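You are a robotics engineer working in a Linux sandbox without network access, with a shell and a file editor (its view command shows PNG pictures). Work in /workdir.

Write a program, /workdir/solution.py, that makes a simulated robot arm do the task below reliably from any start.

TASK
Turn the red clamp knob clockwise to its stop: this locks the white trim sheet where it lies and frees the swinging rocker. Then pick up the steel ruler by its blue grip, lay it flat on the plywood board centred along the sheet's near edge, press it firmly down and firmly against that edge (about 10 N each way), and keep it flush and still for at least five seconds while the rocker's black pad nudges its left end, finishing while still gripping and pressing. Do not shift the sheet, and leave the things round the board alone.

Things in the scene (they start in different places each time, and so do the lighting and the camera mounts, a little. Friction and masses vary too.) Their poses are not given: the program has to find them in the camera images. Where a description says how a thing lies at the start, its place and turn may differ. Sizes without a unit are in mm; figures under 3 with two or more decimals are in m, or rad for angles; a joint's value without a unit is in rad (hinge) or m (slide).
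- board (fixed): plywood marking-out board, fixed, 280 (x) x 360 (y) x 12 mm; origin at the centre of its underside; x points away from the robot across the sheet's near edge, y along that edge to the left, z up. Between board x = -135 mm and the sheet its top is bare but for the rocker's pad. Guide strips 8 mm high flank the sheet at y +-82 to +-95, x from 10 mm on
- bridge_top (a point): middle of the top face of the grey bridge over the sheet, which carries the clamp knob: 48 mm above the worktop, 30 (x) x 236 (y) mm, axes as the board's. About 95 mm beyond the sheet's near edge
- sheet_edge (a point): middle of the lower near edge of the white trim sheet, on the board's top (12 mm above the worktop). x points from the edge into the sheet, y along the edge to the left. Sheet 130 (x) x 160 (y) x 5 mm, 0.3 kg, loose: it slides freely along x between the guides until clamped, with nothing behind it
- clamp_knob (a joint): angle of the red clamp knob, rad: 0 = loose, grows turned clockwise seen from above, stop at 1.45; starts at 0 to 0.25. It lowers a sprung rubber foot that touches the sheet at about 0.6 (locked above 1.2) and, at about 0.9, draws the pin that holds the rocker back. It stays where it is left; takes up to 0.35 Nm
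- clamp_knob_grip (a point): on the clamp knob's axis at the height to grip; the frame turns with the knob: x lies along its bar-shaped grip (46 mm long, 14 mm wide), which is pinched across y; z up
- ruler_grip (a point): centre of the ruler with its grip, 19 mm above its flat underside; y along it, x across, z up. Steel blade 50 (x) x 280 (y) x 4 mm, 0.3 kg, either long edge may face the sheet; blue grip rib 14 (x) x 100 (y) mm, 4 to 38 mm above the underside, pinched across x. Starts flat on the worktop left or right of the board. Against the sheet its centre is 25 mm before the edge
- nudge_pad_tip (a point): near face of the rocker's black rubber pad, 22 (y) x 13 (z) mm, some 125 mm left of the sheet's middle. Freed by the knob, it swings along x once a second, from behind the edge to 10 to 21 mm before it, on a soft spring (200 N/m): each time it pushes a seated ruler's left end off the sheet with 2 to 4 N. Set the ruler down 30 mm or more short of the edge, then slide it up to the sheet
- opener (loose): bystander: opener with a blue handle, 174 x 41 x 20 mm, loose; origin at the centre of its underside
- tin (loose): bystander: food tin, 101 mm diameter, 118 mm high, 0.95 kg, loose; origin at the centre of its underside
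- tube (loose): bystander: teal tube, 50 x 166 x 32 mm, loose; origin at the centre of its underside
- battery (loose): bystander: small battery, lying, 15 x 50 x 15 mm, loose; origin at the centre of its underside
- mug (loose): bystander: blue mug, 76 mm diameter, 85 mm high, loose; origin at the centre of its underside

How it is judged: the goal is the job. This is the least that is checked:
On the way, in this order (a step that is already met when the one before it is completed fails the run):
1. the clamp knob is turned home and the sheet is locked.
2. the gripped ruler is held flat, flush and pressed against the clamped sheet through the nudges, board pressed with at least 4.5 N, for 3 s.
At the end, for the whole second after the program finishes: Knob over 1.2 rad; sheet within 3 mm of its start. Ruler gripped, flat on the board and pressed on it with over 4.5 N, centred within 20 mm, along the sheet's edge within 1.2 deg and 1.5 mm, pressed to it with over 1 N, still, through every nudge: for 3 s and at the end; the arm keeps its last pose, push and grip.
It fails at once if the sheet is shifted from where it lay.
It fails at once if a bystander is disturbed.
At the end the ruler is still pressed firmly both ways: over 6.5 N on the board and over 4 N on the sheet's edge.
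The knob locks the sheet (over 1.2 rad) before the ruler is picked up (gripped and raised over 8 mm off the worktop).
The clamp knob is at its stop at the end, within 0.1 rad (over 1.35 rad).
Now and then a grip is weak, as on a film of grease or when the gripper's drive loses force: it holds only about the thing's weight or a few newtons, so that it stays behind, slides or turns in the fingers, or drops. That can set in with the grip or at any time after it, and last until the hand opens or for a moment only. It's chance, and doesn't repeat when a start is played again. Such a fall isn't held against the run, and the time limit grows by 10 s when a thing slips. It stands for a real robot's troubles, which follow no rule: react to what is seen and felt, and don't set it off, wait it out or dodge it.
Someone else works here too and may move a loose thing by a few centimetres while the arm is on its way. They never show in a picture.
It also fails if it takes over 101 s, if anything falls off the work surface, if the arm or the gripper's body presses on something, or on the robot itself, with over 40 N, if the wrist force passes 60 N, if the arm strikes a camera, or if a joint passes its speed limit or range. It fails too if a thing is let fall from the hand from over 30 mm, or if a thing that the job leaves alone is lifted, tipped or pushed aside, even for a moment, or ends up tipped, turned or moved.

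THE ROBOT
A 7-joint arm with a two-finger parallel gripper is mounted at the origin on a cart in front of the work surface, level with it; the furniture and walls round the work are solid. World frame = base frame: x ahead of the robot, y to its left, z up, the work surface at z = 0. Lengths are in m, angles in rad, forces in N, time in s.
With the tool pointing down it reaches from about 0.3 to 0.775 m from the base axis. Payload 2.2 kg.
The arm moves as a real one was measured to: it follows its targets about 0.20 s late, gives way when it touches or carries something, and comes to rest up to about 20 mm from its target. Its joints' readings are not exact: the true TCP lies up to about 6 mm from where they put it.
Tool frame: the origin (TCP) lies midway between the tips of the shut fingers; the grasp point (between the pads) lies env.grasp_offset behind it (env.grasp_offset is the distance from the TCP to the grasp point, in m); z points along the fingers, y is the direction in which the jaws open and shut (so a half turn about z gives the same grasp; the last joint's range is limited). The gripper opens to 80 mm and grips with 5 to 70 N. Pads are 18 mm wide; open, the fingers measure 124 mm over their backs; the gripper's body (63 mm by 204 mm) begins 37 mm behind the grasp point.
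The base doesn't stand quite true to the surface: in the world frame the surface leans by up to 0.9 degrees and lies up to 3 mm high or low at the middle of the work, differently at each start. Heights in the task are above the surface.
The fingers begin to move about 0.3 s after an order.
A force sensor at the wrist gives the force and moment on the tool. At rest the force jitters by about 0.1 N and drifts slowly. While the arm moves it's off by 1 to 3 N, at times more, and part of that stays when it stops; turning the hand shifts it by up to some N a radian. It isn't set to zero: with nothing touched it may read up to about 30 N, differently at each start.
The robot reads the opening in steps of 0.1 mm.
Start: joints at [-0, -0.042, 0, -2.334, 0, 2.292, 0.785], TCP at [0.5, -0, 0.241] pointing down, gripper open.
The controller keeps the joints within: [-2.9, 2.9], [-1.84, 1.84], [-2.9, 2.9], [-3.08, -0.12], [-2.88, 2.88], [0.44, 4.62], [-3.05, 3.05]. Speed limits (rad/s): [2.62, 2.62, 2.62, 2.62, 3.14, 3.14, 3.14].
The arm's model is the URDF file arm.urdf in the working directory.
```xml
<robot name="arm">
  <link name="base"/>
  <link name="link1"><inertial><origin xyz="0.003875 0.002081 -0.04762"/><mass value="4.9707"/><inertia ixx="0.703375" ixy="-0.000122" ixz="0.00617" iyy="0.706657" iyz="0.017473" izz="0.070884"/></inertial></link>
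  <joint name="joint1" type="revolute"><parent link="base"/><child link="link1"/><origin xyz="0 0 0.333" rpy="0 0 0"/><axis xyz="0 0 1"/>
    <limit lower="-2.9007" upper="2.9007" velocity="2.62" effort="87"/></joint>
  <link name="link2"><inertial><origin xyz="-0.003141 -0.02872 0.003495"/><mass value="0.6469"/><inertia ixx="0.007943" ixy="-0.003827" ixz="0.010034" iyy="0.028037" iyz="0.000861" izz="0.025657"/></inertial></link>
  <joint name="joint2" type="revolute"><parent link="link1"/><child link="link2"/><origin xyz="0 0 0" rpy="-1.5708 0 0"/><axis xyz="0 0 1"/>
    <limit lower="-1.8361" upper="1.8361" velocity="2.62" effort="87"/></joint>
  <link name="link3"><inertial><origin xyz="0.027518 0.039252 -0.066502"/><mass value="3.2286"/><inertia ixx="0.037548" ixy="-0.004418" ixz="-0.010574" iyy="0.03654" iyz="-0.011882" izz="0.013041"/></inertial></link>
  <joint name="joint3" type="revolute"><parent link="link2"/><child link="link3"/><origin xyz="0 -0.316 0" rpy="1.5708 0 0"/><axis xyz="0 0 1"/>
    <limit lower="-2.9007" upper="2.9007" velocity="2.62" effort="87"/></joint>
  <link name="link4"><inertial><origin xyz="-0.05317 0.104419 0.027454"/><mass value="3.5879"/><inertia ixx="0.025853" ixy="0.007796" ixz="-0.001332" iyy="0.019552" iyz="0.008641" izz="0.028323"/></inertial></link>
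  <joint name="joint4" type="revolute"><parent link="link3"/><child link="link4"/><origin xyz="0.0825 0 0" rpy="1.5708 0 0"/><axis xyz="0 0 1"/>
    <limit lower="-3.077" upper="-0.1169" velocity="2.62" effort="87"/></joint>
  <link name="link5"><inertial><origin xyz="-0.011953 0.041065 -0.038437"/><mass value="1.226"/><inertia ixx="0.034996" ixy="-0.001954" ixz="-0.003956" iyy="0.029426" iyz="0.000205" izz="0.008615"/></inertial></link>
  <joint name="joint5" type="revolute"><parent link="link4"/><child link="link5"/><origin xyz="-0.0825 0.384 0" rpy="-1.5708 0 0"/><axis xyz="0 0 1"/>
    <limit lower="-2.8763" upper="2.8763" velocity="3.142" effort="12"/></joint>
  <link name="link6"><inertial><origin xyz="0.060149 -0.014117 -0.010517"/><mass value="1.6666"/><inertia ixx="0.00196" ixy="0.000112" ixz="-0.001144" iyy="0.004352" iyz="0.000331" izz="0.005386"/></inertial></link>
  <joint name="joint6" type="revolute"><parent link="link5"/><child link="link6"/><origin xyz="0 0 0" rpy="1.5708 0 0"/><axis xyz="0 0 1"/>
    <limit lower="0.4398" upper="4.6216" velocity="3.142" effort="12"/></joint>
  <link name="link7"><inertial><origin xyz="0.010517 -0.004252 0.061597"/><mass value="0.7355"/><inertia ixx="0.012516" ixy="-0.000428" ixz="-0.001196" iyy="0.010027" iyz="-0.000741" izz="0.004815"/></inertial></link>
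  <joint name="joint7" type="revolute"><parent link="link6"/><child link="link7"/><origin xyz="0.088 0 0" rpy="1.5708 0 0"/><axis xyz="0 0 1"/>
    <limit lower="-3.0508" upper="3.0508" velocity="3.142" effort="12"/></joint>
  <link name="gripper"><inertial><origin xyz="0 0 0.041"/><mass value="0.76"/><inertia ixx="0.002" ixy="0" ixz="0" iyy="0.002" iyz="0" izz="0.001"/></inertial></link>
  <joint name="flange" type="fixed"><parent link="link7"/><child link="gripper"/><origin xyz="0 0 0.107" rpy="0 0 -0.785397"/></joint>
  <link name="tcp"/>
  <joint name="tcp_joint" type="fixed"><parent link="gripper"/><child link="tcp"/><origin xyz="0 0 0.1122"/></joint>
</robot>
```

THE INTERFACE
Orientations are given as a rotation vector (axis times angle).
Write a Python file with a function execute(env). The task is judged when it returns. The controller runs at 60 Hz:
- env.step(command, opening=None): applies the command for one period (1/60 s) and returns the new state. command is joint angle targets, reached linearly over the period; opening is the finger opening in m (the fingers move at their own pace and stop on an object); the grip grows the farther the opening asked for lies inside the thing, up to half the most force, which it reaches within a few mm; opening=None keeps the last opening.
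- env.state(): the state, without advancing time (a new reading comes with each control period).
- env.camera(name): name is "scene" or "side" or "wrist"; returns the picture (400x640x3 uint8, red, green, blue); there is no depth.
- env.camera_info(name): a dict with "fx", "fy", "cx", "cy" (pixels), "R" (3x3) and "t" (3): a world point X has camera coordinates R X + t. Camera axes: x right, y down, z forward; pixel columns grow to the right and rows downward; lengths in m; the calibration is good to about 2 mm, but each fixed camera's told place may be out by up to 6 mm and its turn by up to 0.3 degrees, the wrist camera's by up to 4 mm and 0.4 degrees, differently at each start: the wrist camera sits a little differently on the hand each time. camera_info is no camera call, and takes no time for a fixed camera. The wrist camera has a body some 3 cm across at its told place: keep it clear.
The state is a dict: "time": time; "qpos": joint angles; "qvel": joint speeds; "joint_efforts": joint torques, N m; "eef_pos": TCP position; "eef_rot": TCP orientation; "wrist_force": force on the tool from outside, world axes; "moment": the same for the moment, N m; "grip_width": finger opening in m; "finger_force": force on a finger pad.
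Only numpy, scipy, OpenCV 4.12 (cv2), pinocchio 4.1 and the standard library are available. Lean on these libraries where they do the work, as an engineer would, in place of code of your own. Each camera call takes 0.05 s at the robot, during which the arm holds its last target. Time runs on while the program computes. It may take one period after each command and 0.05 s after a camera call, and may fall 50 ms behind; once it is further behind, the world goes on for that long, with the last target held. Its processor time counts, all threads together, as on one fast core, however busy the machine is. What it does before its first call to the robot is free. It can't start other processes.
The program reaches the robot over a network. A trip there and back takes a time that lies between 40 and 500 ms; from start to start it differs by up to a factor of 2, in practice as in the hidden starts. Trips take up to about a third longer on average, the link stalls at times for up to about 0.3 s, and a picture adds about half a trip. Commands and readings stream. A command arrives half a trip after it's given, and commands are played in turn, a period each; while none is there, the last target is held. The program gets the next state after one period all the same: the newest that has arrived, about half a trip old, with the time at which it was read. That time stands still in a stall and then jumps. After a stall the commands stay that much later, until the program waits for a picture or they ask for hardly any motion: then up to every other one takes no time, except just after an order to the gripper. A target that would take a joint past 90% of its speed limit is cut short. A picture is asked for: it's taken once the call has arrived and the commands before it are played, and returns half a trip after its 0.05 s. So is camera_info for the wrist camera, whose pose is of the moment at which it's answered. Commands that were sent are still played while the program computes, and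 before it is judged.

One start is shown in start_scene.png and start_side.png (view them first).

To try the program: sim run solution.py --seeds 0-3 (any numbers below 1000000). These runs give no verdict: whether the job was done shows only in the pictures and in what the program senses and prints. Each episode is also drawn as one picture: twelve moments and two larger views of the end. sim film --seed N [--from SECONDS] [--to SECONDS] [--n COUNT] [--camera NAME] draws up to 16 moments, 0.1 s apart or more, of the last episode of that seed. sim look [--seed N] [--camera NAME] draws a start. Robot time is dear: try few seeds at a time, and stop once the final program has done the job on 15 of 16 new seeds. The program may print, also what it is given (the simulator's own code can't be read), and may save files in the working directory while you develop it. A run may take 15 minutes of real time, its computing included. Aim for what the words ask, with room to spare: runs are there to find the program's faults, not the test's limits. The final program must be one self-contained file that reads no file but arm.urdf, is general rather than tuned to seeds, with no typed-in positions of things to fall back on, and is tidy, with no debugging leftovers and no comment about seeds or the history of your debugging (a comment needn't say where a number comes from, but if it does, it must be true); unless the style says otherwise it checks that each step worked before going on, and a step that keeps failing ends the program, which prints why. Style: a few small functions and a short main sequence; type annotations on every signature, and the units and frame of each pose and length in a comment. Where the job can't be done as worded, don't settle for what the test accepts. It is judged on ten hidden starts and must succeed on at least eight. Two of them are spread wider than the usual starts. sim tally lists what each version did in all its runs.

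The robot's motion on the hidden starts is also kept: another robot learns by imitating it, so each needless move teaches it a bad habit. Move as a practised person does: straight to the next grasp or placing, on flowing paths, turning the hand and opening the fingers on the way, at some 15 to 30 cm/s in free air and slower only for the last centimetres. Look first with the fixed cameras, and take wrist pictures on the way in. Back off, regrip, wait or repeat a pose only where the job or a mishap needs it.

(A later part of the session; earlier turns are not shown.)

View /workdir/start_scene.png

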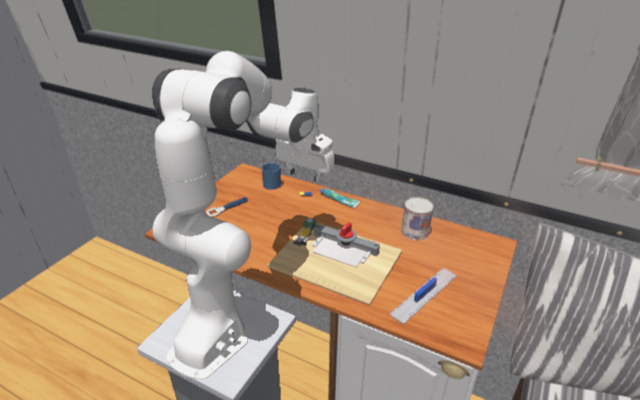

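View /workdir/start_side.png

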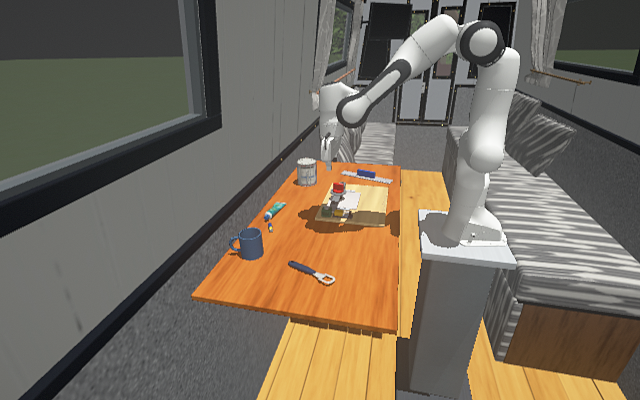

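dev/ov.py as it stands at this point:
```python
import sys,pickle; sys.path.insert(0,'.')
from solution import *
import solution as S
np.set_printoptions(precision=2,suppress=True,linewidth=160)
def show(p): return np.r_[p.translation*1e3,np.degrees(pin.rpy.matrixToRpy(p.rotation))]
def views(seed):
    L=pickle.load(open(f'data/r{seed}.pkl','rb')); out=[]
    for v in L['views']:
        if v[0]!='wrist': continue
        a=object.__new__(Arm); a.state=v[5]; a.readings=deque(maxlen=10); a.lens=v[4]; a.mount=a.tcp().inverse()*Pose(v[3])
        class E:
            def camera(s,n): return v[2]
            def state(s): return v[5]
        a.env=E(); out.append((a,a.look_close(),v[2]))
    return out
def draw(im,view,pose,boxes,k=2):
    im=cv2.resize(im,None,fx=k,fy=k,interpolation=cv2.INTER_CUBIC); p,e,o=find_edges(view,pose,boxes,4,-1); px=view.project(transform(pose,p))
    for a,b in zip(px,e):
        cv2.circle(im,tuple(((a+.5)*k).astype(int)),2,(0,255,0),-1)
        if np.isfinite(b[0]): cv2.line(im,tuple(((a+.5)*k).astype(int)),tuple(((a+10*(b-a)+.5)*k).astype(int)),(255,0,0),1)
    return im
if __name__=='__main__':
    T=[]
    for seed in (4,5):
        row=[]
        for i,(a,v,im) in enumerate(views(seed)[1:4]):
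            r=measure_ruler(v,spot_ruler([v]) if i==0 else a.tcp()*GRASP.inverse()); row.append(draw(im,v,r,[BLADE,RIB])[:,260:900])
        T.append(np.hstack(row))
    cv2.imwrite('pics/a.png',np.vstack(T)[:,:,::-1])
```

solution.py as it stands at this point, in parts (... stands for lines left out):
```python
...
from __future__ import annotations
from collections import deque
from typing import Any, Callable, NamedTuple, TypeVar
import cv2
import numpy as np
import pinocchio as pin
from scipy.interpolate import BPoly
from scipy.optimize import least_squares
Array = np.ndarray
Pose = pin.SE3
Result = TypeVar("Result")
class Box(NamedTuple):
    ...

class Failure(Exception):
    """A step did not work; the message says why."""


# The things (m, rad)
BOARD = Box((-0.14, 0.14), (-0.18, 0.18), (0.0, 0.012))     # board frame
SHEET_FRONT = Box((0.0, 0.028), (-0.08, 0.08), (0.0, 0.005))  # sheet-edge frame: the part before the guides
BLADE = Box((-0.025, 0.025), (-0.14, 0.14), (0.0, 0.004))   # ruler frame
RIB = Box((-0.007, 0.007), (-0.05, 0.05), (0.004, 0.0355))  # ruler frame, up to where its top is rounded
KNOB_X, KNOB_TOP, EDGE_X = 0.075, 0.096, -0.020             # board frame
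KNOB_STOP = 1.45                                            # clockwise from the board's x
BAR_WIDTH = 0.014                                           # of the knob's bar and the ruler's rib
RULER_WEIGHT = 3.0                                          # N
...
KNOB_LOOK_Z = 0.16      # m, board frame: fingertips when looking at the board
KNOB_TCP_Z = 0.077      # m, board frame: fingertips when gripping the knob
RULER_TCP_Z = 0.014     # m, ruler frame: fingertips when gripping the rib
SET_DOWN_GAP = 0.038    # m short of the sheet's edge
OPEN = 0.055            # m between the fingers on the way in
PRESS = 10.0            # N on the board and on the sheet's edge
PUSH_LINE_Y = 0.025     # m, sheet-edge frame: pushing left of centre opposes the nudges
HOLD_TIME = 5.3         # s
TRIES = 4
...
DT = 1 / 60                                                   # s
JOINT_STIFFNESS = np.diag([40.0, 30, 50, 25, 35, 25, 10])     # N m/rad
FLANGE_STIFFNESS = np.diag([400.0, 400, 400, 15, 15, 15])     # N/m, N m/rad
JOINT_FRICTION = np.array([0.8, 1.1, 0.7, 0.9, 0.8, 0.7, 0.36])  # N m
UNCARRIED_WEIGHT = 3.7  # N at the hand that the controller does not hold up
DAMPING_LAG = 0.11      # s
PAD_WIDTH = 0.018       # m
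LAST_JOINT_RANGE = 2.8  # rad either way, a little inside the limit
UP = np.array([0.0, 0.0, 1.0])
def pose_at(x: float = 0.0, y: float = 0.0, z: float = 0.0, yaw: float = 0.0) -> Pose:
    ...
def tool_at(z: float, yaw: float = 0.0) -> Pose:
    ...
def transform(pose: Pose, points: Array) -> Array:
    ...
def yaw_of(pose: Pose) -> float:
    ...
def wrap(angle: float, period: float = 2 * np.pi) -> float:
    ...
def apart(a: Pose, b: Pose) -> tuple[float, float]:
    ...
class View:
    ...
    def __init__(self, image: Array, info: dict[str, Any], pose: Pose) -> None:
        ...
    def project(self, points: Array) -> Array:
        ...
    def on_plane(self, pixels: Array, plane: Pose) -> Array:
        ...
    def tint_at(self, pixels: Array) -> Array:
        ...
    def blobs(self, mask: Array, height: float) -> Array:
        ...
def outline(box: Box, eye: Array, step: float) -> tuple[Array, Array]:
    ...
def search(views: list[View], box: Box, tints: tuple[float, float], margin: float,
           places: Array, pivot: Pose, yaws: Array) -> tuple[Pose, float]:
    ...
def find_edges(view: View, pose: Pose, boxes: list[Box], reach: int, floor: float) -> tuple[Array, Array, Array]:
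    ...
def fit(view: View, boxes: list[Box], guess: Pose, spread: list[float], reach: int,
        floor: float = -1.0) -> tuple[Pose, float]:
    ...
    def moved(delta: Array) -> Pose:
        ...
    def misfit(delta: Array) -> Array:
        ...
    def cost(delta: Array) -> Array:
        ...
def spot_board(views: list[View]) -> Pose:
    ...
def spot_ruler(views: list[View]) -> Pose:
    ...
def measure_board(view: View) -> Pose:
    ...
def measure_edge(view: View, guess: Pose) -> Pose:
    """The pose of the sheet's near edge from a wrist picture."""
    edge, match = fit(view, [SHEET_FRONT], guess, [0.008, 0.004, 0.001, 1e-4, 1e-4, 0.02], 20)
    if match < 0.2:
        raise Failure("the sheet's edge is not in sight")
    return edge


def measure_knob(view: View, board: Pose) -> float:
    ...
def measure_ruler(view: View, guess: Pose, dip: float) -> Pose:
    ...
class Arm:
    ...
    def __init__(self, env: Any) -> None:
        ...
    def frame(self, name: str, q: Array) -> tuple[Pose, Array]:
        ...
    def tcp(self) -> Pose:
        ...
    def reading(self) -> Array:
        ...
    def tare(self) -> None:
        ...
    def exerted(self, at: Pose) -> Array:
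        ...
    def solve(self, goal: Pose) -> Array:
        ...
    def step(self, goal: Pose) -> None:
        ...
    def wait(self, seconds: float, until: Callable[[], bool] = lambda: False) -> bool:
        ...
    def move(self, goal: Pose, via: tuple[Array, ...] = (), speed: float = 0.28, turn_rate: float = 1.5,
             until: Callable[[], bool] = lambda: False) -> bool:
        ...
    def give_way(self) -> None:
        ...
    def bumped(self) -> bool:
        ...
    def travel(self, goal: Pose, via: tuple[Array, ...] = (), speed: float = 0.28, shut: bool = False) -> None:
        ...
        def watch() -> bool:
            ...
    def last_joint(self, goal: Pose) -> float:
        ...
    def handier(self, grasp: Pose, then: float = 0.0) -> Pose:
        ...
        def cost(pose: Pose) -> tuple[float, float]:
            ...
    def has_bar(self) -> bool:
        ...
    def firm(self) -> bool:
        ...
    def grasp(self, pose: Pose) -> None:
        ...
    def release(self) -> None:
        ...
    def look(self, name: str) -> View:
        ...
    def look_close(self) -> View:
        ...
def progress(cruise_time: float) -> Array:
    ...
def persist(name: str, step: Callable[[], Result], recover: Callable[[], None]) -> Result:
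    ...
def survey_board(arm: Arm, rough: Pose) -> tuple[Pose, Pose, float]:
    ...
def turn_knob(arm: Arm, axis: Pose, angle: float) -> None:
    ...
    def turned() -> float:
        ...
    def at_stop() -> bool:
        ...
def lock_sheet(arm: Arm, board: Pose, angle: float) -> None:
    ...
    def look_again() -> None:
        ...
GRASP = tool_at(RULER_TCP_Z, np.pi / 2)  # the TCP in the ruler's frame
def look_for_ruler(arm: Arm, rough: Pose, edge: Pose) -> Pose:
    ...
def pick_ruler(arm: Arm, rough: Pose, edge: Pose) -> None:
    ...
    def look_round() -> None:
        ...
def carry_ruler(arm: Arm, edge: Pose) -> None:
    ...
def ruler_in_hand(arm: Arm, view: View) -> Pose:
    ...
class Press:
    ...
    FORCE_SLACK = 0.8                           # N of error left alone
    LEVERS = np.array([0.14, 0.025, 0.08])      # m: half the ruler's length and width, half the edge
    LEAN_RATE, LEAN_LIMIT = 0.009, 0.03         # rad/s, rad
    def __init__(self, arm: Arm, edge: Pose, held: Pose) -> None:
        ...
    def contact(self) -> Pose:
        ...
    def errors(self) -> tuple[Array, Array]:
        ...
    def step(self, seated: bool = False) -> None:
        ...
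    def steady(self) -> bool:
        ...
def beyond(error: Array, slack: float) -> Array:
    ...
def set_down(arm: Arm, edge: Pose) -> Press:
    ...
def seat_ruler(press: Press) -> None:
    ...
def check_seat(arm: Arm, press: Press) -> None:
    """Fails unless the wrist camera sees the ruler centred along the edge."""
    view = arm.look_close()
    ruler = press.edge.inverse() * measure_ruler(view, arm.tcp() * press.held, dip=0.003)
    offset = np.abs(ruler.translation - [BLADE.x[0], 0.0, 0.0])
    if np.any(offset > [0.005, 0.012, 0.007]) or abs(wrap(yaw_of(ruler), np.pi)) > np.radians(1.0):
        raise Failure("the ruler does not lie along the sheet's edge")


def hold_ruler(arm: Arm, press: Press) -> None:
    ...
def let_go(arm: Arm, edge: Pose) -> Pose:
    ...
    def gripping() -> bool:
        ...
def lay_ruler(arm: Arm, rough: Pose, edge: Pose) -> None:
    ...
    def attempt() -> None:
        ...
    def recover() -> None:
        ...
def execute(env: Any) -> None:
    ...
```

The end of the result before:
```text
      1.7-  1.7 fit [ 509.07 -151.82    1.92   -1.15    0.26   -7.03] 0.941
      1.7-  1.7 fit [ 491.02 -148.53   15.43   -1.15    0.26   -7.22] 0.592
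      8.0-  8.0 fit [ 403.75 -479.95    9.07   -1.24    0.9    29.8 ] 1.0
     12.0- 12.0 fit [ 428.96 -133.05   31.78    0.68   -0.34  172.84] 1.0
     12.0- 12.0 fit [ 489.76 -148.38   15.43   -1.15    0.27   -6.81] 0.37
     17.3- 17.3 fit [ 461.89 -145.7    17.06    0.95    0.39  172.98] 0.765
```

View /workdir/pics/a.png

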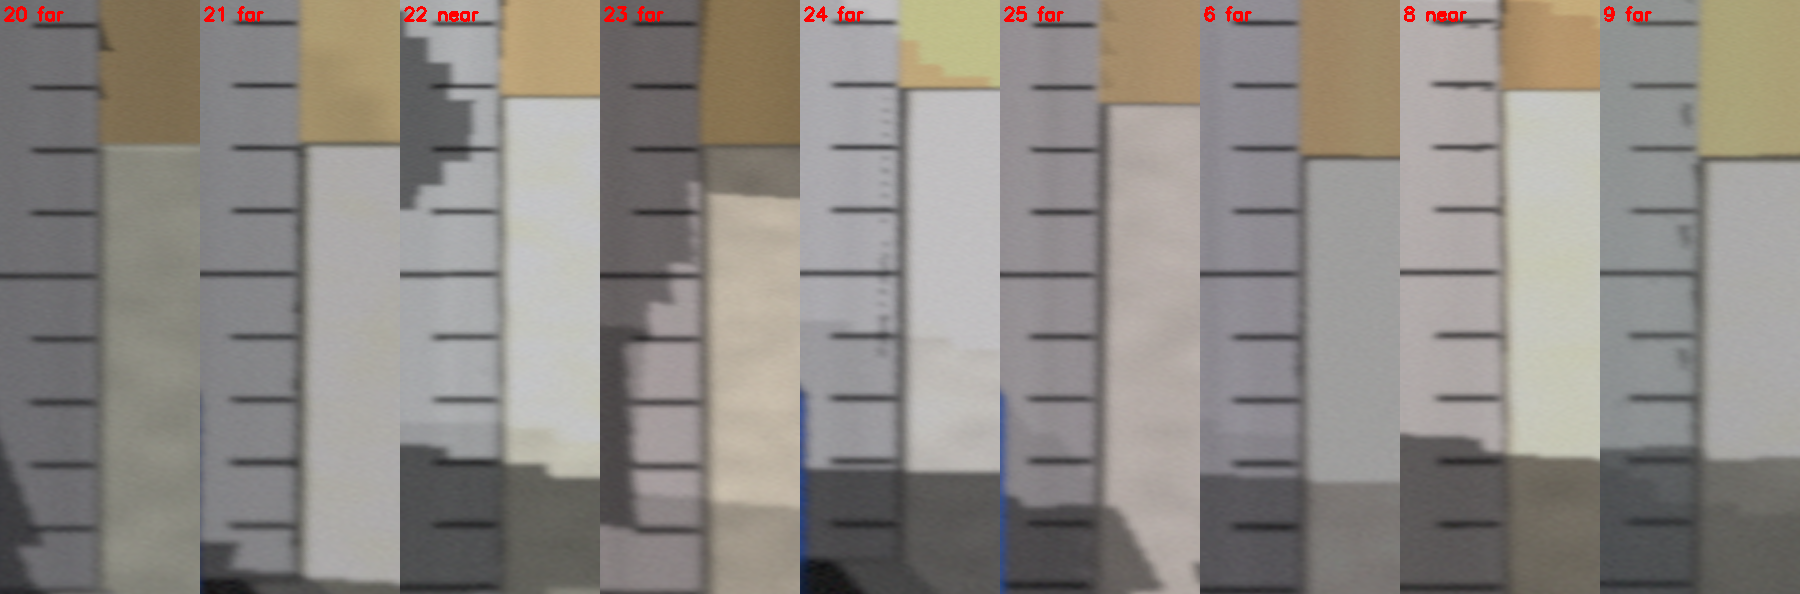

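```bash
cd /workdir; python - <<'E'
s=open('solution.py').read()
def rep(a,b):
    global s
    assert s.count(a)==1,a
    s=s.replace(a,b)
rep("Box((0.0, 0.028)","Box((0.0, 0.022)")
rep("[0.008, 0.004, 0.001, 1e-4, 1e-4, 0.02], 20)","[0.008, 0.01, 0.001, 1e-4, 1e-4, 0.02], 45)")
rep("[0.005, 0.012, 0.007]","[0.006, 0.012, 0.007]")
open('solution.py','w').write(s)
E
cat > dev/t6.py <<'E'
import sys; sys.path.insert(0,'dev')
from ov import *
for seed in sys.argv[1:]:
    vs=views(seed); b=measure_board(vs[0][1]); e=measure_edge(vs[0][1],b*pose_at(x=EDGE_X,z=.012))
    a,v,im=[x for x in vs if x[0].state['grip_width']<.02 and x[0].tcp().translation[2]>e.translation[2]+.022][-1]
    e2,m=fit(v,[SHEET_FRONT],e,[0.008, 0.01, 0.001, 1e-4, 1e-4, 0.02],45)
    a,v,im=vs[-1]; r=measure_ruler(v,a.tcp()*GRASP.inverse(),.003)
    print(seed,show(b.inverse()*e)[[0,1,5]],show(e.inverse()*e2)[[0,1,5]],round(m,2),show(e2.inverse()*r)[[0,1,2,5]])
E
python dev/t6.py 4 6 7 8 9 10 11 12 13 14 15 16 17 18 19 20 21 22 23 24 25; cat solution.py
```

```text
4 [-19.25   0.39  -0.13] [-0.58  6.6   0.37] 0.6 [-26.28  -0.02  -1.9   -0.36]
6 [-14.73   0.01  -0.06] [-0.55 10.9   0.39] 0.6 [-25.83 -11.62   0.42 179.92]
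7 [-22.2   -0.32   0.06] [-0.07  5.69 -0.28] 0.59 [-25.82   0.2    0.12   0.37]
8 [-16.41   0.64  -0.3 ] [-0.69  5.03  0.4 ] 0.61 [-27.73  -1.34   2.1   -0.16]
9 [-18.2    0.85  -0.32] [-2.33 10.39  0.55] 0.52 [-27.67 -11.43   3.92 179.84]
10 [-19.81   0.3   -0.17] [-0.1   1.37  0.35] 0.61 [-25.81  -0.33   0.85   0.01]
11 [-23.74   0.3   -0.1 ] [6.27 5.26 0.29] 0.59 [-25.98  -1.07   1.2    0.1 ]
12 [-21.32   0.03  -0.09] [-1.14  8.05  0.32] 0.6 [-26.98  -8.74   1.46   0.13]
13 [-24.59  -0.15  -0.04] [-3.44 10.74  0.48] 0.62 [-26.58 -11.09   0.68 179.78]
14 [-18.63   0.1   -0.09] [ 0.62 10.3   0.35] 0.62 [-25.56 -10.96   0.47 179.79]
15 [-19.47   0.26   0.03] [-4.47  3.38  0.4 ] 0.59 [-27.28  -0.04   0.74  -0.41]
16 [-18.63   0.45   0.12] [0.71 9.7  0.15] 0.62 [-25.55 -10.64   0.09 179.87]
17 [-23.23   0.64  -0.28] [-2.25  5.44  0.43] 0.6 [-25.97  -1.33   1.   179.83]
18 [-15.56   0.13   0.03] [ 0.41 10.18  0.34] 0.62 [-25.77 -10.07  -0.37 179.8 ]
19 [-22.2    0.04  -0.13] [-1.06  3.41 -0.05] 0.61 [-26.27   0.     2.42   0.55]
20 [-20.88   0.59  -0.27] [-2.4   8.62  0.49] 0.6 [-26.89  -9.14   0.63 179.78]
21 [-18.2    0.77  -0.22] [-1.63  8.07  0.52] 0.6 [-27.81  -8.64   0.61 179.64]
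22 [-20.44   0.31  -0.07] [3.36 6.   0.15] 0.59 [-25.5   -0.39   0.85   0.09]
23 [-18.44  -0.01  -0.17] [-2.66  9.07  0.31] 0.62 [ -25.53   -9.34   -1.38 -179.89]
24 [-19.64  -0.55   0.12] [-2.41  3.07  0.29] 0.59 [-26.61  -0.03   1.52 179.75]
25 [-25.52   0.37  -0.13] [4.77 6.57 0.64] 0.62 [-26.24  -1.72   0.98 179.5 ]
"""Lock the trim sheet with the clamp knob, then hold the ruler flush against the sheet's edge.

Units are m, rad, N and s. A pose is in the world frame unless its comment names another.
A ruler pose has its origin at the centre of the blade's underside.
"""
from __future__ import annotations

from collections import deque
from typing import Any, Callable, NamedTuple, TypeVar

import cv2
import numpy as np
import pinocchio as pin
from scipy.interpolate import BPoly
from scipy.optimize import least_squares

Array = np.ndarray
Pose = pin.SE3
Result = TypeVar("Result")


class Box(NamedTuple):
    """An upright box: its extents in its thing's frame, m."""
    x: tuple[float, float]
    y: tuple[float, float]
    z: tuple[float, float]


class Failure(Exception):
    """A step did not work; the message says why."""


# The things (m, rad)
BOARD = Box((-0.14, 0.14), (-0.18, 0.18), (0.0, 0.012))     # board frame
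SHEET_FRONT = Box((0.0, 0.022), (-0.08, 0.08), (0.0, 0.005))  # sheet-edge frame: the part before the guides
BLADE = Box((-0.025, 0.025), (-0.14, 0.14), (0.0, 0.004))   # ruler frame
RIB = Box((-0.007, 0.007), (-0.05, 0.05), (0.004, 0.0355))  # ruler frame, up to where its top is rounded
KNOB_X, KNOB_TOP, EDGE_X = 0.075, 0.096, -0.020             # board frame
KNOB_STOP = 1.45                                            # clockwise from the board's x
BAR_WIDTH = 0.014                                           # of the knob's bar and the ruler's rib
RULER_WEIGHT = 3.0                                          # N

# The job
KNOB_LOOK_Z = 0.16      # m, board frame: fingertips when looking at the board
KNOB_TCP_Z = 0.077      # m, board frame: fingertips when gripping the knob
RULER_TCP_Z = 0.014     # m, ruler frame: fingertips when gripping the rib
SET_DOWN_GAP = 0.038    # m short of the sheet's edge
OPEN = 0.055            # m between the fingers on the way in
PRESS = 10.0            # N on the board and on the sheet's edge
PUSH_LINE_Y = 0.025     # m, sheet-edge frame: pushing left of centre opposes the nudges
HOLD_TIME = 5.3         # s
TRIES = 4

# The arm, as identified from its joint efforts
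DT = 1 / 60                                                   # s
JOINT_STIFFNESS = np.diag([40.0, 30, 50, 25, 35, 25, 10])     # N m/rad
FLANGE_STIFFNESS = np.diag([400.0, 400, 400, 15, 15, 15])     # N/m, N m/rad
JOINT_FRICTION = np.array([0.8, 1.1, 0.7, 0.9, 0.8, 0.7, 0.36])  # N m
UNCARRIED_WEIGHT = 3.7  # N at the hand that the controller does not hold up
DAMPING_LAG = 0.11      # s
PAD_WIDTH = 0.018       # m
LAST_JOINT_RANGE = 2.8  # rad either way, a little inside the limit
UP = np.array([0.0, 0.0, 1.0])


# ---------------------------------------------------------------- geometry

def pose_at(x: float = 0.0, y: float = 0.0, z: float = 0.0, yaw: float = 0.0) -> Pose:
    """A level pose (m, rad) in whichever frame it is composed with."""
    return Pose(pin.rpy.rpyToMatrix(0.0, 0.0, yaw), np.array([x, y, z]))


def tool_at(z: float, yaw: float = 0.0) -> Pose:
    """The TCP pointing down, z (m) above the origin of the frame it is composed with."""
    return Pose(pin.rpy.rpyToMatrix(np.pi, 0.0, yaw), z * UP)


def transform(pose: Pose, points: Array) -> Array:
    """Points (..., 3; m) in the pose's own frame, taken to its parent frame."""
    return points @ pose.rotation.T + pose.translation


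def yaw_of(pose: Pose) -> float:
    """The heading (rad) of the pose's x axis in its parent frame."""
    return float(np.arctan2(pose.rotation[1, 0], pose.rotation[0, 0]))


def wrap(angle: float, period: float = 2 * np.pi) -> float:
    """The angle (rad) brought to within half a period of zero."""
    return (angle + period / 2) % period - period / 2


def apart(a: Pose, b: Pose) -> tuple[float, float]:
    """The distance (m) and angle (rad) between two poses in one frame."""
    step = a.inverse() * b
    return float(np.linalg.norm(step.translation)), float(np.linalg.norm(pin.log3(step.rotation)))


# ---------------------------------------------------------------- vision

class View:
    """One picture, reduced to colour cues that shadows hardly change."""

    def __init__(self, image: Array, info: dict[str, Any], pose: Pose) -> None:
        self.pose = pose  # of the camera
        self.focal = np.array([info["fx"], info["fy"]])   # px
        self.centre = np.array([info["cx"], info["cy"]])  # px
        r, g, b = cv2.split(cv2.GaussianBlur(image.astype(np.float32), (3, 3), 0.7) + 4.0)
        self.tint = np.minimum((b - r) / (b + r), 0.2)  # rises from worktop to plywood to grey to blue
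        self.red = (r > 1.45 * np.maximum(g, b)) & (g < 1.25 * b + 6)
        self.blueness = b / (np.maximum(r, g) + 4.0)

    def project(self, points: Array) -> Array:
        """The pixels of world points (..., 3; m)."""
        local = transform(self.pose.inverse(), points)
        return local[..., :2] / np.maximum(local[..., 2:], 1e-3) * self.focal + self.centre

    def on_plane(self, pixels: Array, plane: Pose) -> Array:
        """Where the pixels' rays meet the plane's z = 0 (m, in the plane's frame)."""
        camera = plane.inverse() * self.pose
        rays = np.c_[(pixels - self.centre) / self.focal, np.ones(len(pixels))] @ camera.rotation.T
        return camera.translation - rays * camera.translation[2] / rays[:, 2:]

    def tint_at(self, pixels: Array) -> Array:
        """The tint at pixels (rows, columns, 2); NaN where nothing is seen."""
        return cv2.remap(self.tint, pixels.astype(np.float32), None, cv2.INTER_LINEAR, borderValue=np.nan)

    def blobs(self, mask: Array, height: float) -> Array:
        """The world x, y (m) of the mask's largest blobs within reach, taken to be at this height (m)."""
        _, _, stats, centres = cv2.connectedComponentsWithStats(mask.astype(np.uint8))
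        areas = stats[1:, cv2.CC_STAT_AREA]
        places = self.on_plane(centres[1:], pose_at(z=height))
        usable = (areas >= 10) & (places[:, 0] > 0.15) & (np.linalg.norm(places, axis=1) < 0.85)
        return places[usable][np.argsort(-areas[usable])[:4]]


def outline(box: Box, eye: Array, step: float) -> tuple[Array, Array]:
    """Points every step (m) on the box's outline seen from eye, and their outward normals (box's frame)."""
    points, normals = [], []
    for axis in (0, 1):
        low, high = box[1 - axis]
        count = max(5, round((high - low) / step))
        for sign, face in zip((-1, 1), box[axis]):
            side = np.zeros((count, 3))
            side[:, axis] = face
            side[:, 1 - axis] = np.linspace(low, high, count + 2)[1:-1]
            side[:, 2] = box.z[0] if sign * (eye[axis] - face) > 0 else box.z[1]
            points.append(side)
            normals.append(np.tile(sign * np.eye(3)[axis], (count, 1)))
    return np.vstack(points), np.vstack(normals)


def search(views: list[View], box: Box, tints: tuple[float, float], margin: float,
           places: Array, pivot: Pose, yaws: Array) -> tuple[Pose, float]:
    """The rough level pose at which the box, of these tints, stands out best, and its score.

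    The pivot (box's frame) is tried about each place (world, m) at each yaw (rad);
    the tint is compared margin (m) inside and outside the outline.
    """
    if len(places) == 0:
        return pose_at(), 0.0
    points, normals = outline(box, np.zeros(3), 0.035)
    probes = np.vstack([points - margin * normals, points + margin * normals])
    turned = np.array([transform(pose_at(yaw=yaw) * pivot.inverse(), probes) for yaw in yaws])
    shifts = margin * np.array([(0, 0, 0), (1, 0, 0), (-1, 0, 0), (0, 1, 0), (0, -1, 0)])
    places = (places[:, None] + shifts).reshape(-1, 3)
    world = (places[:, None, None] + turned).reshape(-1, len(probes), 3)
    score = np.zeros(len(world))
    for view in views:
        inside, outside = np.hsplit(view.tint_at(view.project(world)), 2)
        hits = np.sum((inside > tints[0]) & (inside < tints[1]) & (inside - outside > 0.1), axis=1)
        in_sight = np.maximum(np.isfinite(inside + outside).sum(axis=1), 0.65 * len(points))
        score += (hits / in_sight) ** 4  # one clear view counts for more than two vague ones
    place, turn = divmod(int(np.argmax(score)), len(yaws))
    return pose_at(*places[place], yaws[turn]) * pivot.inverse(), float(score.max() ** 0.25)


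def find_edges(view: View, pose: Pose, boxes: list[Box], reach: int, floor: float) -> tuple[Array, Array, Array]:
    """Seeks the sharpest outward drop in tint, above floor, within reach (px) of the boxes' outlines.

    Returns the visible outline points (m, boxes' frame), their edges (px; NaN if none) and outward directions.
    """
    eye = pose.actInv(view.pose.translation)
    points, normals = map(np.vstack, zip(*[outline(box, eye, 0.008) for box in boxes]))
    pixels = view.project(transform(pose, points))
    along = view.project(transform(pose, points + 1e-3 * np.cross(UP, normals))) - pixels
    out = np.c_[-along[:, 1], along[:, 0]] / np.linalg.norm(along, axis=1, keepdims=True)
    offsets = np.arange(-reach - 1.5, reach + 1.6, 0.5)  # px
    profile = np.maximum(view.tint_at(pixels[:, None] + offsets[:, None] * out[:, None]), floor)
    drop = np.nan_to_num(profile[:, :-6] - profile[:, 6:])
    peak = np.maximum(drop - 0.7 * drop.max(axis=1, keepdims=True), 1e-9)
    peak *= np.abs(np.arange(drop.shape[1]) - drop.argmax(axis=1)[:, None]) <= 4
    shift = np.where(drop.max(axis=1) > 0.08, peak @ offsets[3:-3] / peak.sum(axis=1), np.nan)
    visible = np.isfinite(profile[:, len(offsets) // 2])
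    return points[visible], (pixels + shift[:, None] * out)[visible], out[visible]


def fit(view: View, boxes: list[Box], guess: Pose, spread: list[float], reach: int,
        floor: float = -1.0) -> tuple[Pose, float]:
    """The pose that lays the boxes' outlines on the picture's edges, and the share that then match.

    spread is the guess's uncertainty along (m) and about (rad) its own x, y, z; reach is in px.
    """
    def moved(delta: Array) -> Pose:
        return guess * Pose(pin.exp3(delta[3:] * spread[3:]), delta[:3] * spread[:3])

    def misfit(delta: Array) -> Array:
        return np.sum((view.project(transform(moved(delta), points)) - edges) * out, axis=1)

    def cost(delta: Array) -> Array:
        return np.r_[np.arctan(np.nan_to_num(misfit(delta)) / (0.4 * window)) * 2, delta]

    delta = np.zeros(6)
    for window in (reach // 3 + 2, reach, reach // 3 + 2, 3):
        points, edges, out = find_edges(view, moved(delta), boxes, window, floor)
        if len(points) < 5:
            return guess, 0.0
        delta = least_squares(cost, delta, method="lm", xtol=1e-3, ftol=1e-3, max_nfev=80).x
    return moved(delta), float(np.mean(np.abs(misfit(delta)) < 2.0))


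def spot_board(views: list[View]) -> Pose:
    """The board's rough pose, from its red knob and its outline."""
    places = np.vstack([view.blobs(view.red, KNOB_TCP_Z) for view in views])
    board, score = search(views, BOARD, (-0.42, 0.05), 0.015, places, pose_at(x=KNOB_X),
                          np.radians(np.arange(-60, 61, 2.5)))
    if score < 0.5:
        raise Failure("the board is not in sight")
    return board


def spot_ruler(views: list[View]) -> Pose:
    """The ruler's rough pose, from its blue rib and the grey blade round it."""
    places = np.vstack([view.blobs(view.blueness > level, np.mean(RIB.z))
                        for view in views for level in (1.1, 1.4)])
    ruler, score = search(views, BLADE, (-0.2, 0.15), 0.01, places, pose_at(), np.radians(np.arange(0, 180, 4)))
    if score < 0.66:
        raise Failure("the ruler is not in sight")
    return ruler


def measure_board(view: View) -> Pose:
    """The board's pose from a wrist picture taken above it."""
    board, match = fit(view, [BOARD], spot_board([view]), [0.02, 0.02, 0.006, 0.01, 0.01, 0.1], 30)
    if match < 0.6:
        raise Failure("the board's outline does not match the wrist picture")
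    return board


def measure_edge(view: View, guess: Pose) -> Pose:
    """The pose of the sheet's near edge from a wrist picture."""
    edge, match = fit(view, [SHEET_FRONT], guess, [0.008, 0.01, 0.001, 1e-4, 1e-4, 0.02], 45)
    if match < 0.2:
        raise Failure("the sheet's edge is not in sight")
    return edge


def measure_knob(view: View, board: Pose) -> float:
    """The knob's angle (rad, clockwise), from the white stripe on top of its bar."""
    red = view.red.astype(np.uint8)
    holes = cv2.morphologyEx(red, cv2.MORPH_CLOSE, np.ones((11, 11), np.uint8)) > red
    top = board * pose_at(x=KNOB_X, z=KNOB_TOP)
    stripe = view.on_plane(np.argwhere(holes)[:, ::-1], top)[:, :2]  # m, about the knob's axis
    stripe = stripe[(np.linalg.norm(stripe, axis=1) < 0.021) & (stripe[:, 1] - stripe[:, 0] > 0)]
    if len(stripe) < 15:
        raise Failure("the knob's stripe is not in sight")
    dx, dy = cv2.fitLine(1000 * stripe.astype(np.float32), cv2.DIST_L1, 0, 0.01, 0.01)[:2, 0].tolist()
    return wrap(-np.arctan2(dy, dx) - KNOB_STOP / 2, np.pi) + KNOB_STOP / 2


def measure_ruler(view: View, guess: Pose, dip: float) -> Pose:
    """The ruler's pose from a wrist picture; dip (rad) is how unsure the guess is of its slope lengthwise."""
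    guess, _ = fit(view, [RIB], guess, [0.02, 0.03, 0.002, dip / 4, 1e-4, 0.08], 120, floor=0.0)  # blue only
< truncated lines 295-423 >
...ndier(self, grasp: Pose, then: float = 0.0) -> Pose:
        """The grasp or its half turn: the nearer one that lets the last joint go on by then (rad)."""
        def cost(pose: Pose) -> tuple[float, float]:
            joint = self.last_joint(pose)
            return max(abs(joint), abs(joint + then), LAST_JOINT_RANGE), apart(self.goal, pose)[1]
        return min(grasp, grasp * pose_at(yaw=np.pi), key=cost)

    def has_bar(self) -> bool:
        """Whether the fingers are on something as wide as the knob's bar or the ruler's rib."""
        return abs(self.state["grip_width"] - BAR_WIDTH) < 0.003

    def firm(self) -> bool:
        """Whether they squeeze it hard."""
        return self.has_bar() and self.state["finger_force"] > 18.0

    def grasp(self, pose: Pose) -> None:
        """Comes down to the TCP pose and grips there."""
        self.tare()
        self.travel(pose, (pose.translation + 0.055 * UP,), speed=0.17, shut=True)
        if not self.wait(1.5, self.firm):
            raise Failure("the fingers found no firm grip")

    def release(self) -> None:
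        """Opens the fingers and waits until they have let go."""
        self.opening = OPEN
        self.wait(1.2, lambda: self.state["grip_width"] > BAR_WIDTH + 0.004 and self.state["finger_force"] < 1.0)

    def look(self, name: str) -> View:
        """A picture from a fixed camera."""
        info = self.env.camera_info(name)
        return View(self.env.camera(name), info, Pose(info["R"], info["t"]).inverse())

    def look_close(self) -> View:
        """A wrist picture at the end of a move, with the fingers blanked out."""
        image = self.env.camera("wrist")
        self.state = self.env.state()
        self.readings.extend([self.reading()] * self.readings.maxlen)
        view = View(image, self.lens, self.tcp() * self.mount)
        gap = self.state["grip_width"] / 2 - 0.008
        tips = view.project(transform(self.tcp(), np.array([[0.014, -gap, 0.0], [0.014, gap, 0.0]])))
        (left, row), (right, _) = tips.astype(int)
        view.tint[row:, :left] = view.tint[row:, right:] = np.nan
        return view


def progress(cruise_time: float) -> Array:
    """The share of a move done after each period: cruise_time (s) at full speed, with eased ends."""
    ease = np.hanning(round(np.clip(cruise_time, 0.35, 0.55) / DT) + 2)[1:-1]
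    speed = np.convolve(np.ones(max(round(cruise_time / DT), 12)), ease)
    return np.cumsum(speed) / speed.sum()


def persist(name: str, step: Callable[[], Result], recover: Callable[[], None]) -> Result:
    """Does the step; after a mishap, recovers and tries again, a few times at most."""
    for _ in range(TRIES - 1):
        try:
            return step()
        except Failure as why:
            print(f"{name}: {why}; trying again")
            recover()
    return step()


# ---------------------------------------------------------------- the clamp

def survey_board(arm: Arm, rough: Pose) -> tuple[Pose, Pose, float]:
    """Moves in over the knob. Returns the board's and the sheet edge's poses and the knob's angle (rad)."""
    arm.opening = OPEN
    arm.travel(arm.handier(rough * pose_at(x=KNOB_X) * tool_at(KNOB_LOOK_Z, -0.12), then=KNOB_STOP - 0.12))
    view = arm.look_close()
    board = measure_board(view)
    return board, measure_edge(view, board * pose_at(x=EDGE_X, z=BOARD.z[1])), measure_knob(view, board)


def turn_knob(arm: Arm, axis: Pose, angle: float) -> None:
    """Grips the knob, which stands at angle (rad) about axis, and turns it until the stop is felt."""
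    grasp = arm.handier(axis * tool_at(KNOB_TCP_Z, -angle), then=KNOB_STOP - angle)
    arm.grasp(grasp)

    def turned() -> float:
        hand = wrap(-yaw_of(axis.inverse() * arm.tcp()) - KNOB_STOP / 2, np.pi) + KNOB_STOP / 2
        return hand - max(arm.state["grip_width"] - BAR_WIDTH, 0.0) / PAD_WIDTH  # a lagging bar spreads the pads

    def at_stop() -> bool:
        return turned() > KNOB_STOP - 0.06 and arm.exerted(arm.tcp())[5] > 0.45

    if arm.move(grasp * pose_at(yaw=KNOB_STOP - angle + 0.05), turn_rate=1.3, until=lambda: not arm.has_bar()):
        raise Failure("the knob turned in the fingers")
    if not (arm.wait(0.35, at_stop) or arm.move(arm.goal * pose_at(yaw=0.1), turn_rate=0.12, until=at_stop)):
        raise Failure(f"the knob stayed at {turned():.2f} rad, with no stop felt")
    arm.release()


def lock_sheet(arm: Arm, board: Pose, angle: float) -> None:
    """Turns the knob home from angle (rad)."""
    def look_again() -> None:
        nonlocal angle
        arm.release()
        arm.move(pose_at(z=KNOB_LOOK_Z - arm.goal.translation[2]) * arm.goal)
        angle = measure_knob(arm.look_close(), board)

    persist("knob", lambda: turn_knob(arm, board * pose_at(x=KNOB_X), angle), look_again)


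# ---------------------------------------------------------------- the ruler

GRASP = tool_at(RULER_TCP_Z, np.pi / 2)  # the TCP in the ruler's frame


def look_for_ruler(arm: Arm, rough: Pose, edge: Pose) -> Pose:
    """Arcs over to the ruler's rough pose and returns its pose as the wrist camera sees it."""
    swing = np.arctan2(*edge.translation[1::-1]) - np.arctan2(*rough.translation[1::-1])
    hover = arm.handier(pose_at(z=0.075) * rough * GRASP, then=swing - wrap(yaw_of(edge) - yaw_of(rough), np.pi))
    here, there = arm.goal.translation, hover.translation
    rise = min(0.11, 0.5 * np.linalg.norm((there - here)[:2]))  # m, to clear the knob
    arm.travel(hover, (here + rise * UP, here + rise * UP, there + 0.6 * rise * UP))
    view = arm.look_close()
    rough = spot_ruler([view])
    level = Pose(edge.rotation, rough.translation) * pose_at(yaw=yaw_of(rough) - yaw_of(edge))
    return measure_ruler(view, level, dip=0.025)


def pick_ruler(arm: Arm, rough: Pose, edge: Pose) -> None:
    """Grips the ruler by the middle of its rib."""
    def look_round() -> None:
        nonlocal rough
        rough = spot_ruler([arm.look("scene"), arm.look("side")])

    ruler = persist("ruler", lambda: look_for_ruler(arm, rough, edge), look_round)
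    arm.grasp(arm.handier(ruler * GRASP))


def carry_ruler(arm: Arm, edge: Pose) -> None:
    """Brings the ruler to just above its set-down place, keeping to the near side of the fixtures."""
    hover = arm.handier(edge * pose_at(x=BLADE.x[0] - SET_DOWN_GAP, z=0.017) * GRASP)
    here, there = arm.goal.translation, hover.translation
    height = here[2] + min(0.095, 0.015 + 0.4 * np.linalg.norm(there - here))  # m
    near = [min(here[0], there[0]), 0.85 * here[1] + 0.15 * there[1], height]
    via = np.array([[*here[:2], height], near, near, [*there[:2], height]])
    arm.push[2] = RULER_WEIGHT
    if arm.move(hover, tuple(via), speed=0.25, turn_rate=1.0, until=lambda: not arm.has_bar() or arm.bumped()):
        raise Failure("the ruler met something" if arm.has_bar() else "the ruler slipped out of the fingers")


def ruler_in_hand(arm: Arm, view: View) -> Pose:
    """The ruler's pose in the tool frame; fails if it has slid or turned in the fingers."""
    held = arm.tcp().inverse() * measure_ruler(view, arm.tcp() * GRASP.inverse(), dip=0.04)
    shift, turn = apart(held, GRASP.inverse())
    if shift > 0.011 or turn > 0.07 or not arm.firm():
        raise Failure("the ruler is not held true and firm")
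    return held


class Press:
    """Presses the gripped ruler on the board, levelling and squaring it by feel.

    Everything is in the sheet edge's axes; moments are about the centre of the ruler's underside.
    """
    FORCE_SLACK = 0.8                           # N of error left alone
    LEVERS = np.array([0.14, 0.025, 0.08])      # m: half the ruler's length and width, half the edge
    LEAN_RATE, LEAN_LIMIT = 0.009, 0.03         # rad/s, rad

    def __init__(self, arm: Arm, edge: Pose, held: Pose) -> None:
        self.arm, self.edge, self.held = arm, edge, held       # held: the ruler in the tool frame
        self.goal = edge.inverse() * arm.goal * held           # the ruler's, in the edge's frame
        self.floor = self.contact().translation[2]             # m, world height at touchdown
        self.force = -(PRESS + RULER_WEIGHT) * UP              # N wanted on the board and the edge
        self.trim = RULER_WEIGHT * UP - self.force             # N added to that; at first the touchdown gives it
        self.lean = np.zeros(3)                                # rad added to the goal

    def contact(self) -> Pose:
        """The frame in which the pressing is measured. The jaws centre the rib."""
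        return Pose(self.edge.rotation, self.arm.tcp().act(self.held.translation * [1.0, 0.0, 1.0]))

    def errors(self) -> tuple[Array, Array]:
        """The force that is lacking (N), and the moment that is lacking as a share of what would tip the ruler."""
        felt = self.arm.exerted(self.contact())
        moment = np.array([0.0, 0.0, -self.force[0] * PUSH_LINE_Y])
        tipping = self.LEVERS * [-self.force[2], -self.force[2], PRESS]
        return self.force - felt[:3], (moment - felt[3:]) / tipping

    def step(self, seated: bool = False) -> None:
        """One period of pressing; once seated, the push on the edge and the heading are trimmed too."""
        if not self.arm.firm() or self.contact().translation[2] < self.floor - 0.005:
            raise Failure("the grip gave way under the pressing")
        force, tipping = self.errors()
        self.trim += 2.0 * DT * beyond(force, self.FORCE_SLACK) * [seated, 0.0, 1.0]
        urgency = beyond(np.clip(tipping, -1.0, 1.0) ** 3, 0.05)  # brisk when up on an edge, gentle when nearly flat
        self.lean += self.LEAN_RATE * DT * urgency * [1.0, 1.0, seated]
        self.lean = np.clip(self.lean, -self.LEAN_LIMIT, self.LEAN_LIMIT)
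        load = pin.Force(self.force + self.trim, np.array([0.0, 0.0, -self.force[0] * PUSH_LINE_Y]))
        lever = self.contact().translation - self.arm.tcp().translation
        self.arm.push = Pose(self.edge.rotation, lever).act(load).vector
        ruler = Pose(pin.exp3(self.lean) @ self.goal.rotation, self.goal.translation)
        self.arm.step(self.edge * ruler * self.held.inverse())

    def steady(self) -> bool:
        """Whether the ruler is pressed as wanted and bears on its whole underside and the whole edge."""
        force, tipping = self.errors()
        return np.abs(force[[0, 2]]).max() < 2.5 and np.abs(tipping).max() < 0.75


def beyond(error: Array, slack: float) -> Array:
    """The part of each error that exceeds the slack."""
    return error - np.clip(error, -slack, slack)


def set_down(arm: Arm, edge: Pose) -> Press:
    """Checks the ruler in the hand and lowers it on to the board, short of the sheet."""
    view = arm.look_close()
    held, edge = ruler_in_hand(arm, view), measure_edge(view, edge)
    ruler = arm.handier(edge * pose_at(x=BLADE.x[0] - SET_DOWN_GAP) * GRASP) * GRASP.inverse()
    down = ruler * held.inverse()
    arm.wait(0.17)
    arm.tare()
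    if not arm.move(pose_at(z=-0.016) * down, (down.translation + 0.008 * UP,) * 2, speed=0.019,
                    until=lambda: arm.exerted(edge)[2] < -2.5):
        raise Failure("the ruler found no board under it")
    return Press(arm, edge, held)


def seat_ruler(press: Press) -> None:
    """Slides the ruler nearly to the sheet, then lets a rising push close the gap."""
    start, friction = press.goal.translation[0], []
    for done in progress(0.8):
        press.goal.translation[0] = start + done * (BLADE.x[0] - 0.003 - start)
        press.step()
        friction.append(press.arm.exerted(press.edge)[0])
    for done in progress(0.5):
        press.force[0] = done * (PRESS + np.clip(np.median(friction), 0.0, 4.0))  # the board's friction takes some
        press.arm.drag_limit = 1.0 - 0.45 * done ** 3  # full help against friction overshoots in a blocked arm
        press.step()


def check_seat(arm: Arm, press: Press) -> None:
    """Fails unless the wrist camera sees the ruler centred along the edge."""
    view = arm.look_close()
    ruler = press.edge.inverse() * measure_ruler(view, arm.tcp() * press.held, dip=0.003)
    offset = np.abs(ruler.translation - [BLADE.x[0], 0.0, 0.0])
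    if np.any(offset > [0.006, 0.012, 0.007]) or abs(wrap(yaw_of(ruler), np.pi)) > np.radians(1.0):
        raise Failure("the ruler does not lie along the sheet's edge")


def hold_ruler(arm: Arm, press: Press) -> None:
    """Keeps pressing until the ruler has lain flush and still for the whole hold time."""
    start = since = arm.state["time"]
    rest, checked = arm.tcp(), False
    while arm.state["time"] - since < HOLD_TIME:
        press.step(seated=True)
        shift, turn = apart(rest, arm.tcp())
        if not press.steady() or shift > 0.0007 or turn > 0.007:
            rest, checked, since = arm.tcp(), False, arm.state["time"]
            if since - start > 2 * HOLD_TIME:
                raise Failure("the ruler would not settle")
        elif not checked and arm.state["time"] - since > 1.0:
            check_seat(arm, press)
            checked = True


def let_go(arm: Arm, edge: Pose) -> Pose:
    """After a mishap: leaves the ruler supported and clear of the pad. Returns where it should be."""
    def gripping() -> bool:
        return arm.opening == 0.0 and arm.state["grip_width"] > BAR_WIDTH - 0.003

    if gripping():
        arm.give_way()
        x, y, z = edge.actInv((arm.tcp() * GRASP.inverse()).translation)  # m, the ruler in the edge's frame
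        if z > 0.006:
            arm.tare()
            arm.move(pose_at(z=-z - 0.03) * arm.goal, speed=0.035,
                     until=lambda: arm.exerted(edge)[2] < -3.0 or not gripping())
            arm.give_way()
        elif abs(y) < SHEET_FRONT.y[1] and x > BLADE.x[0] - SET_DOWN_GAP / 2:
            arm.move(pose_at(*-SET_DOWN_GAP * edge.rotation[:, 0]) * arm.goal, speed=0.08)
    ruler = arm.tcp() * GRASP.inverse()
    arm.push, arm.drag_limit = np.zeros(6), 1.0
    arm.release()
    return pose_at(*ruler.translation[:2], BOARD.z[1], yaw_of(ruler))


def lay_ruler(arm: Arm, rough: Pose, edge: Pose) -> None:
    """Fetches the ruler from its rough pose and holds it along the sheet's edge."""
    def attempt() -> None:
        pick_ruler(arm, rough, edge)
        carry_ruler(arm, edge)
        press = set_down(arm, edge)
        seat_ruler(press)
        hold_ruler(arm, press)

    def recover() -> None:
        nonlocal rough
        rough = let_go(arm, edge)

    persist("ruler", attempt, recover)


def execute(env: Any) -> None:
    """Does the job, or prints why it had to stop."""
    try:
        arm = Arm(env)
        views = [arm.look("scene"), arm.look("side")]
        rough_board, rough_ruler = spot_board(views), spot_ruler(views)
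        board, edge, angle = survey_board(arm, rough_board)
        lock_sheet(arm, board, angle)
        lay_ruler(arm, rough_ruler, edge)
        print("done: the sheet is locked and the ruler is held along its edge")
    except Failure as why:
        print(f"stopped: {why}")
```

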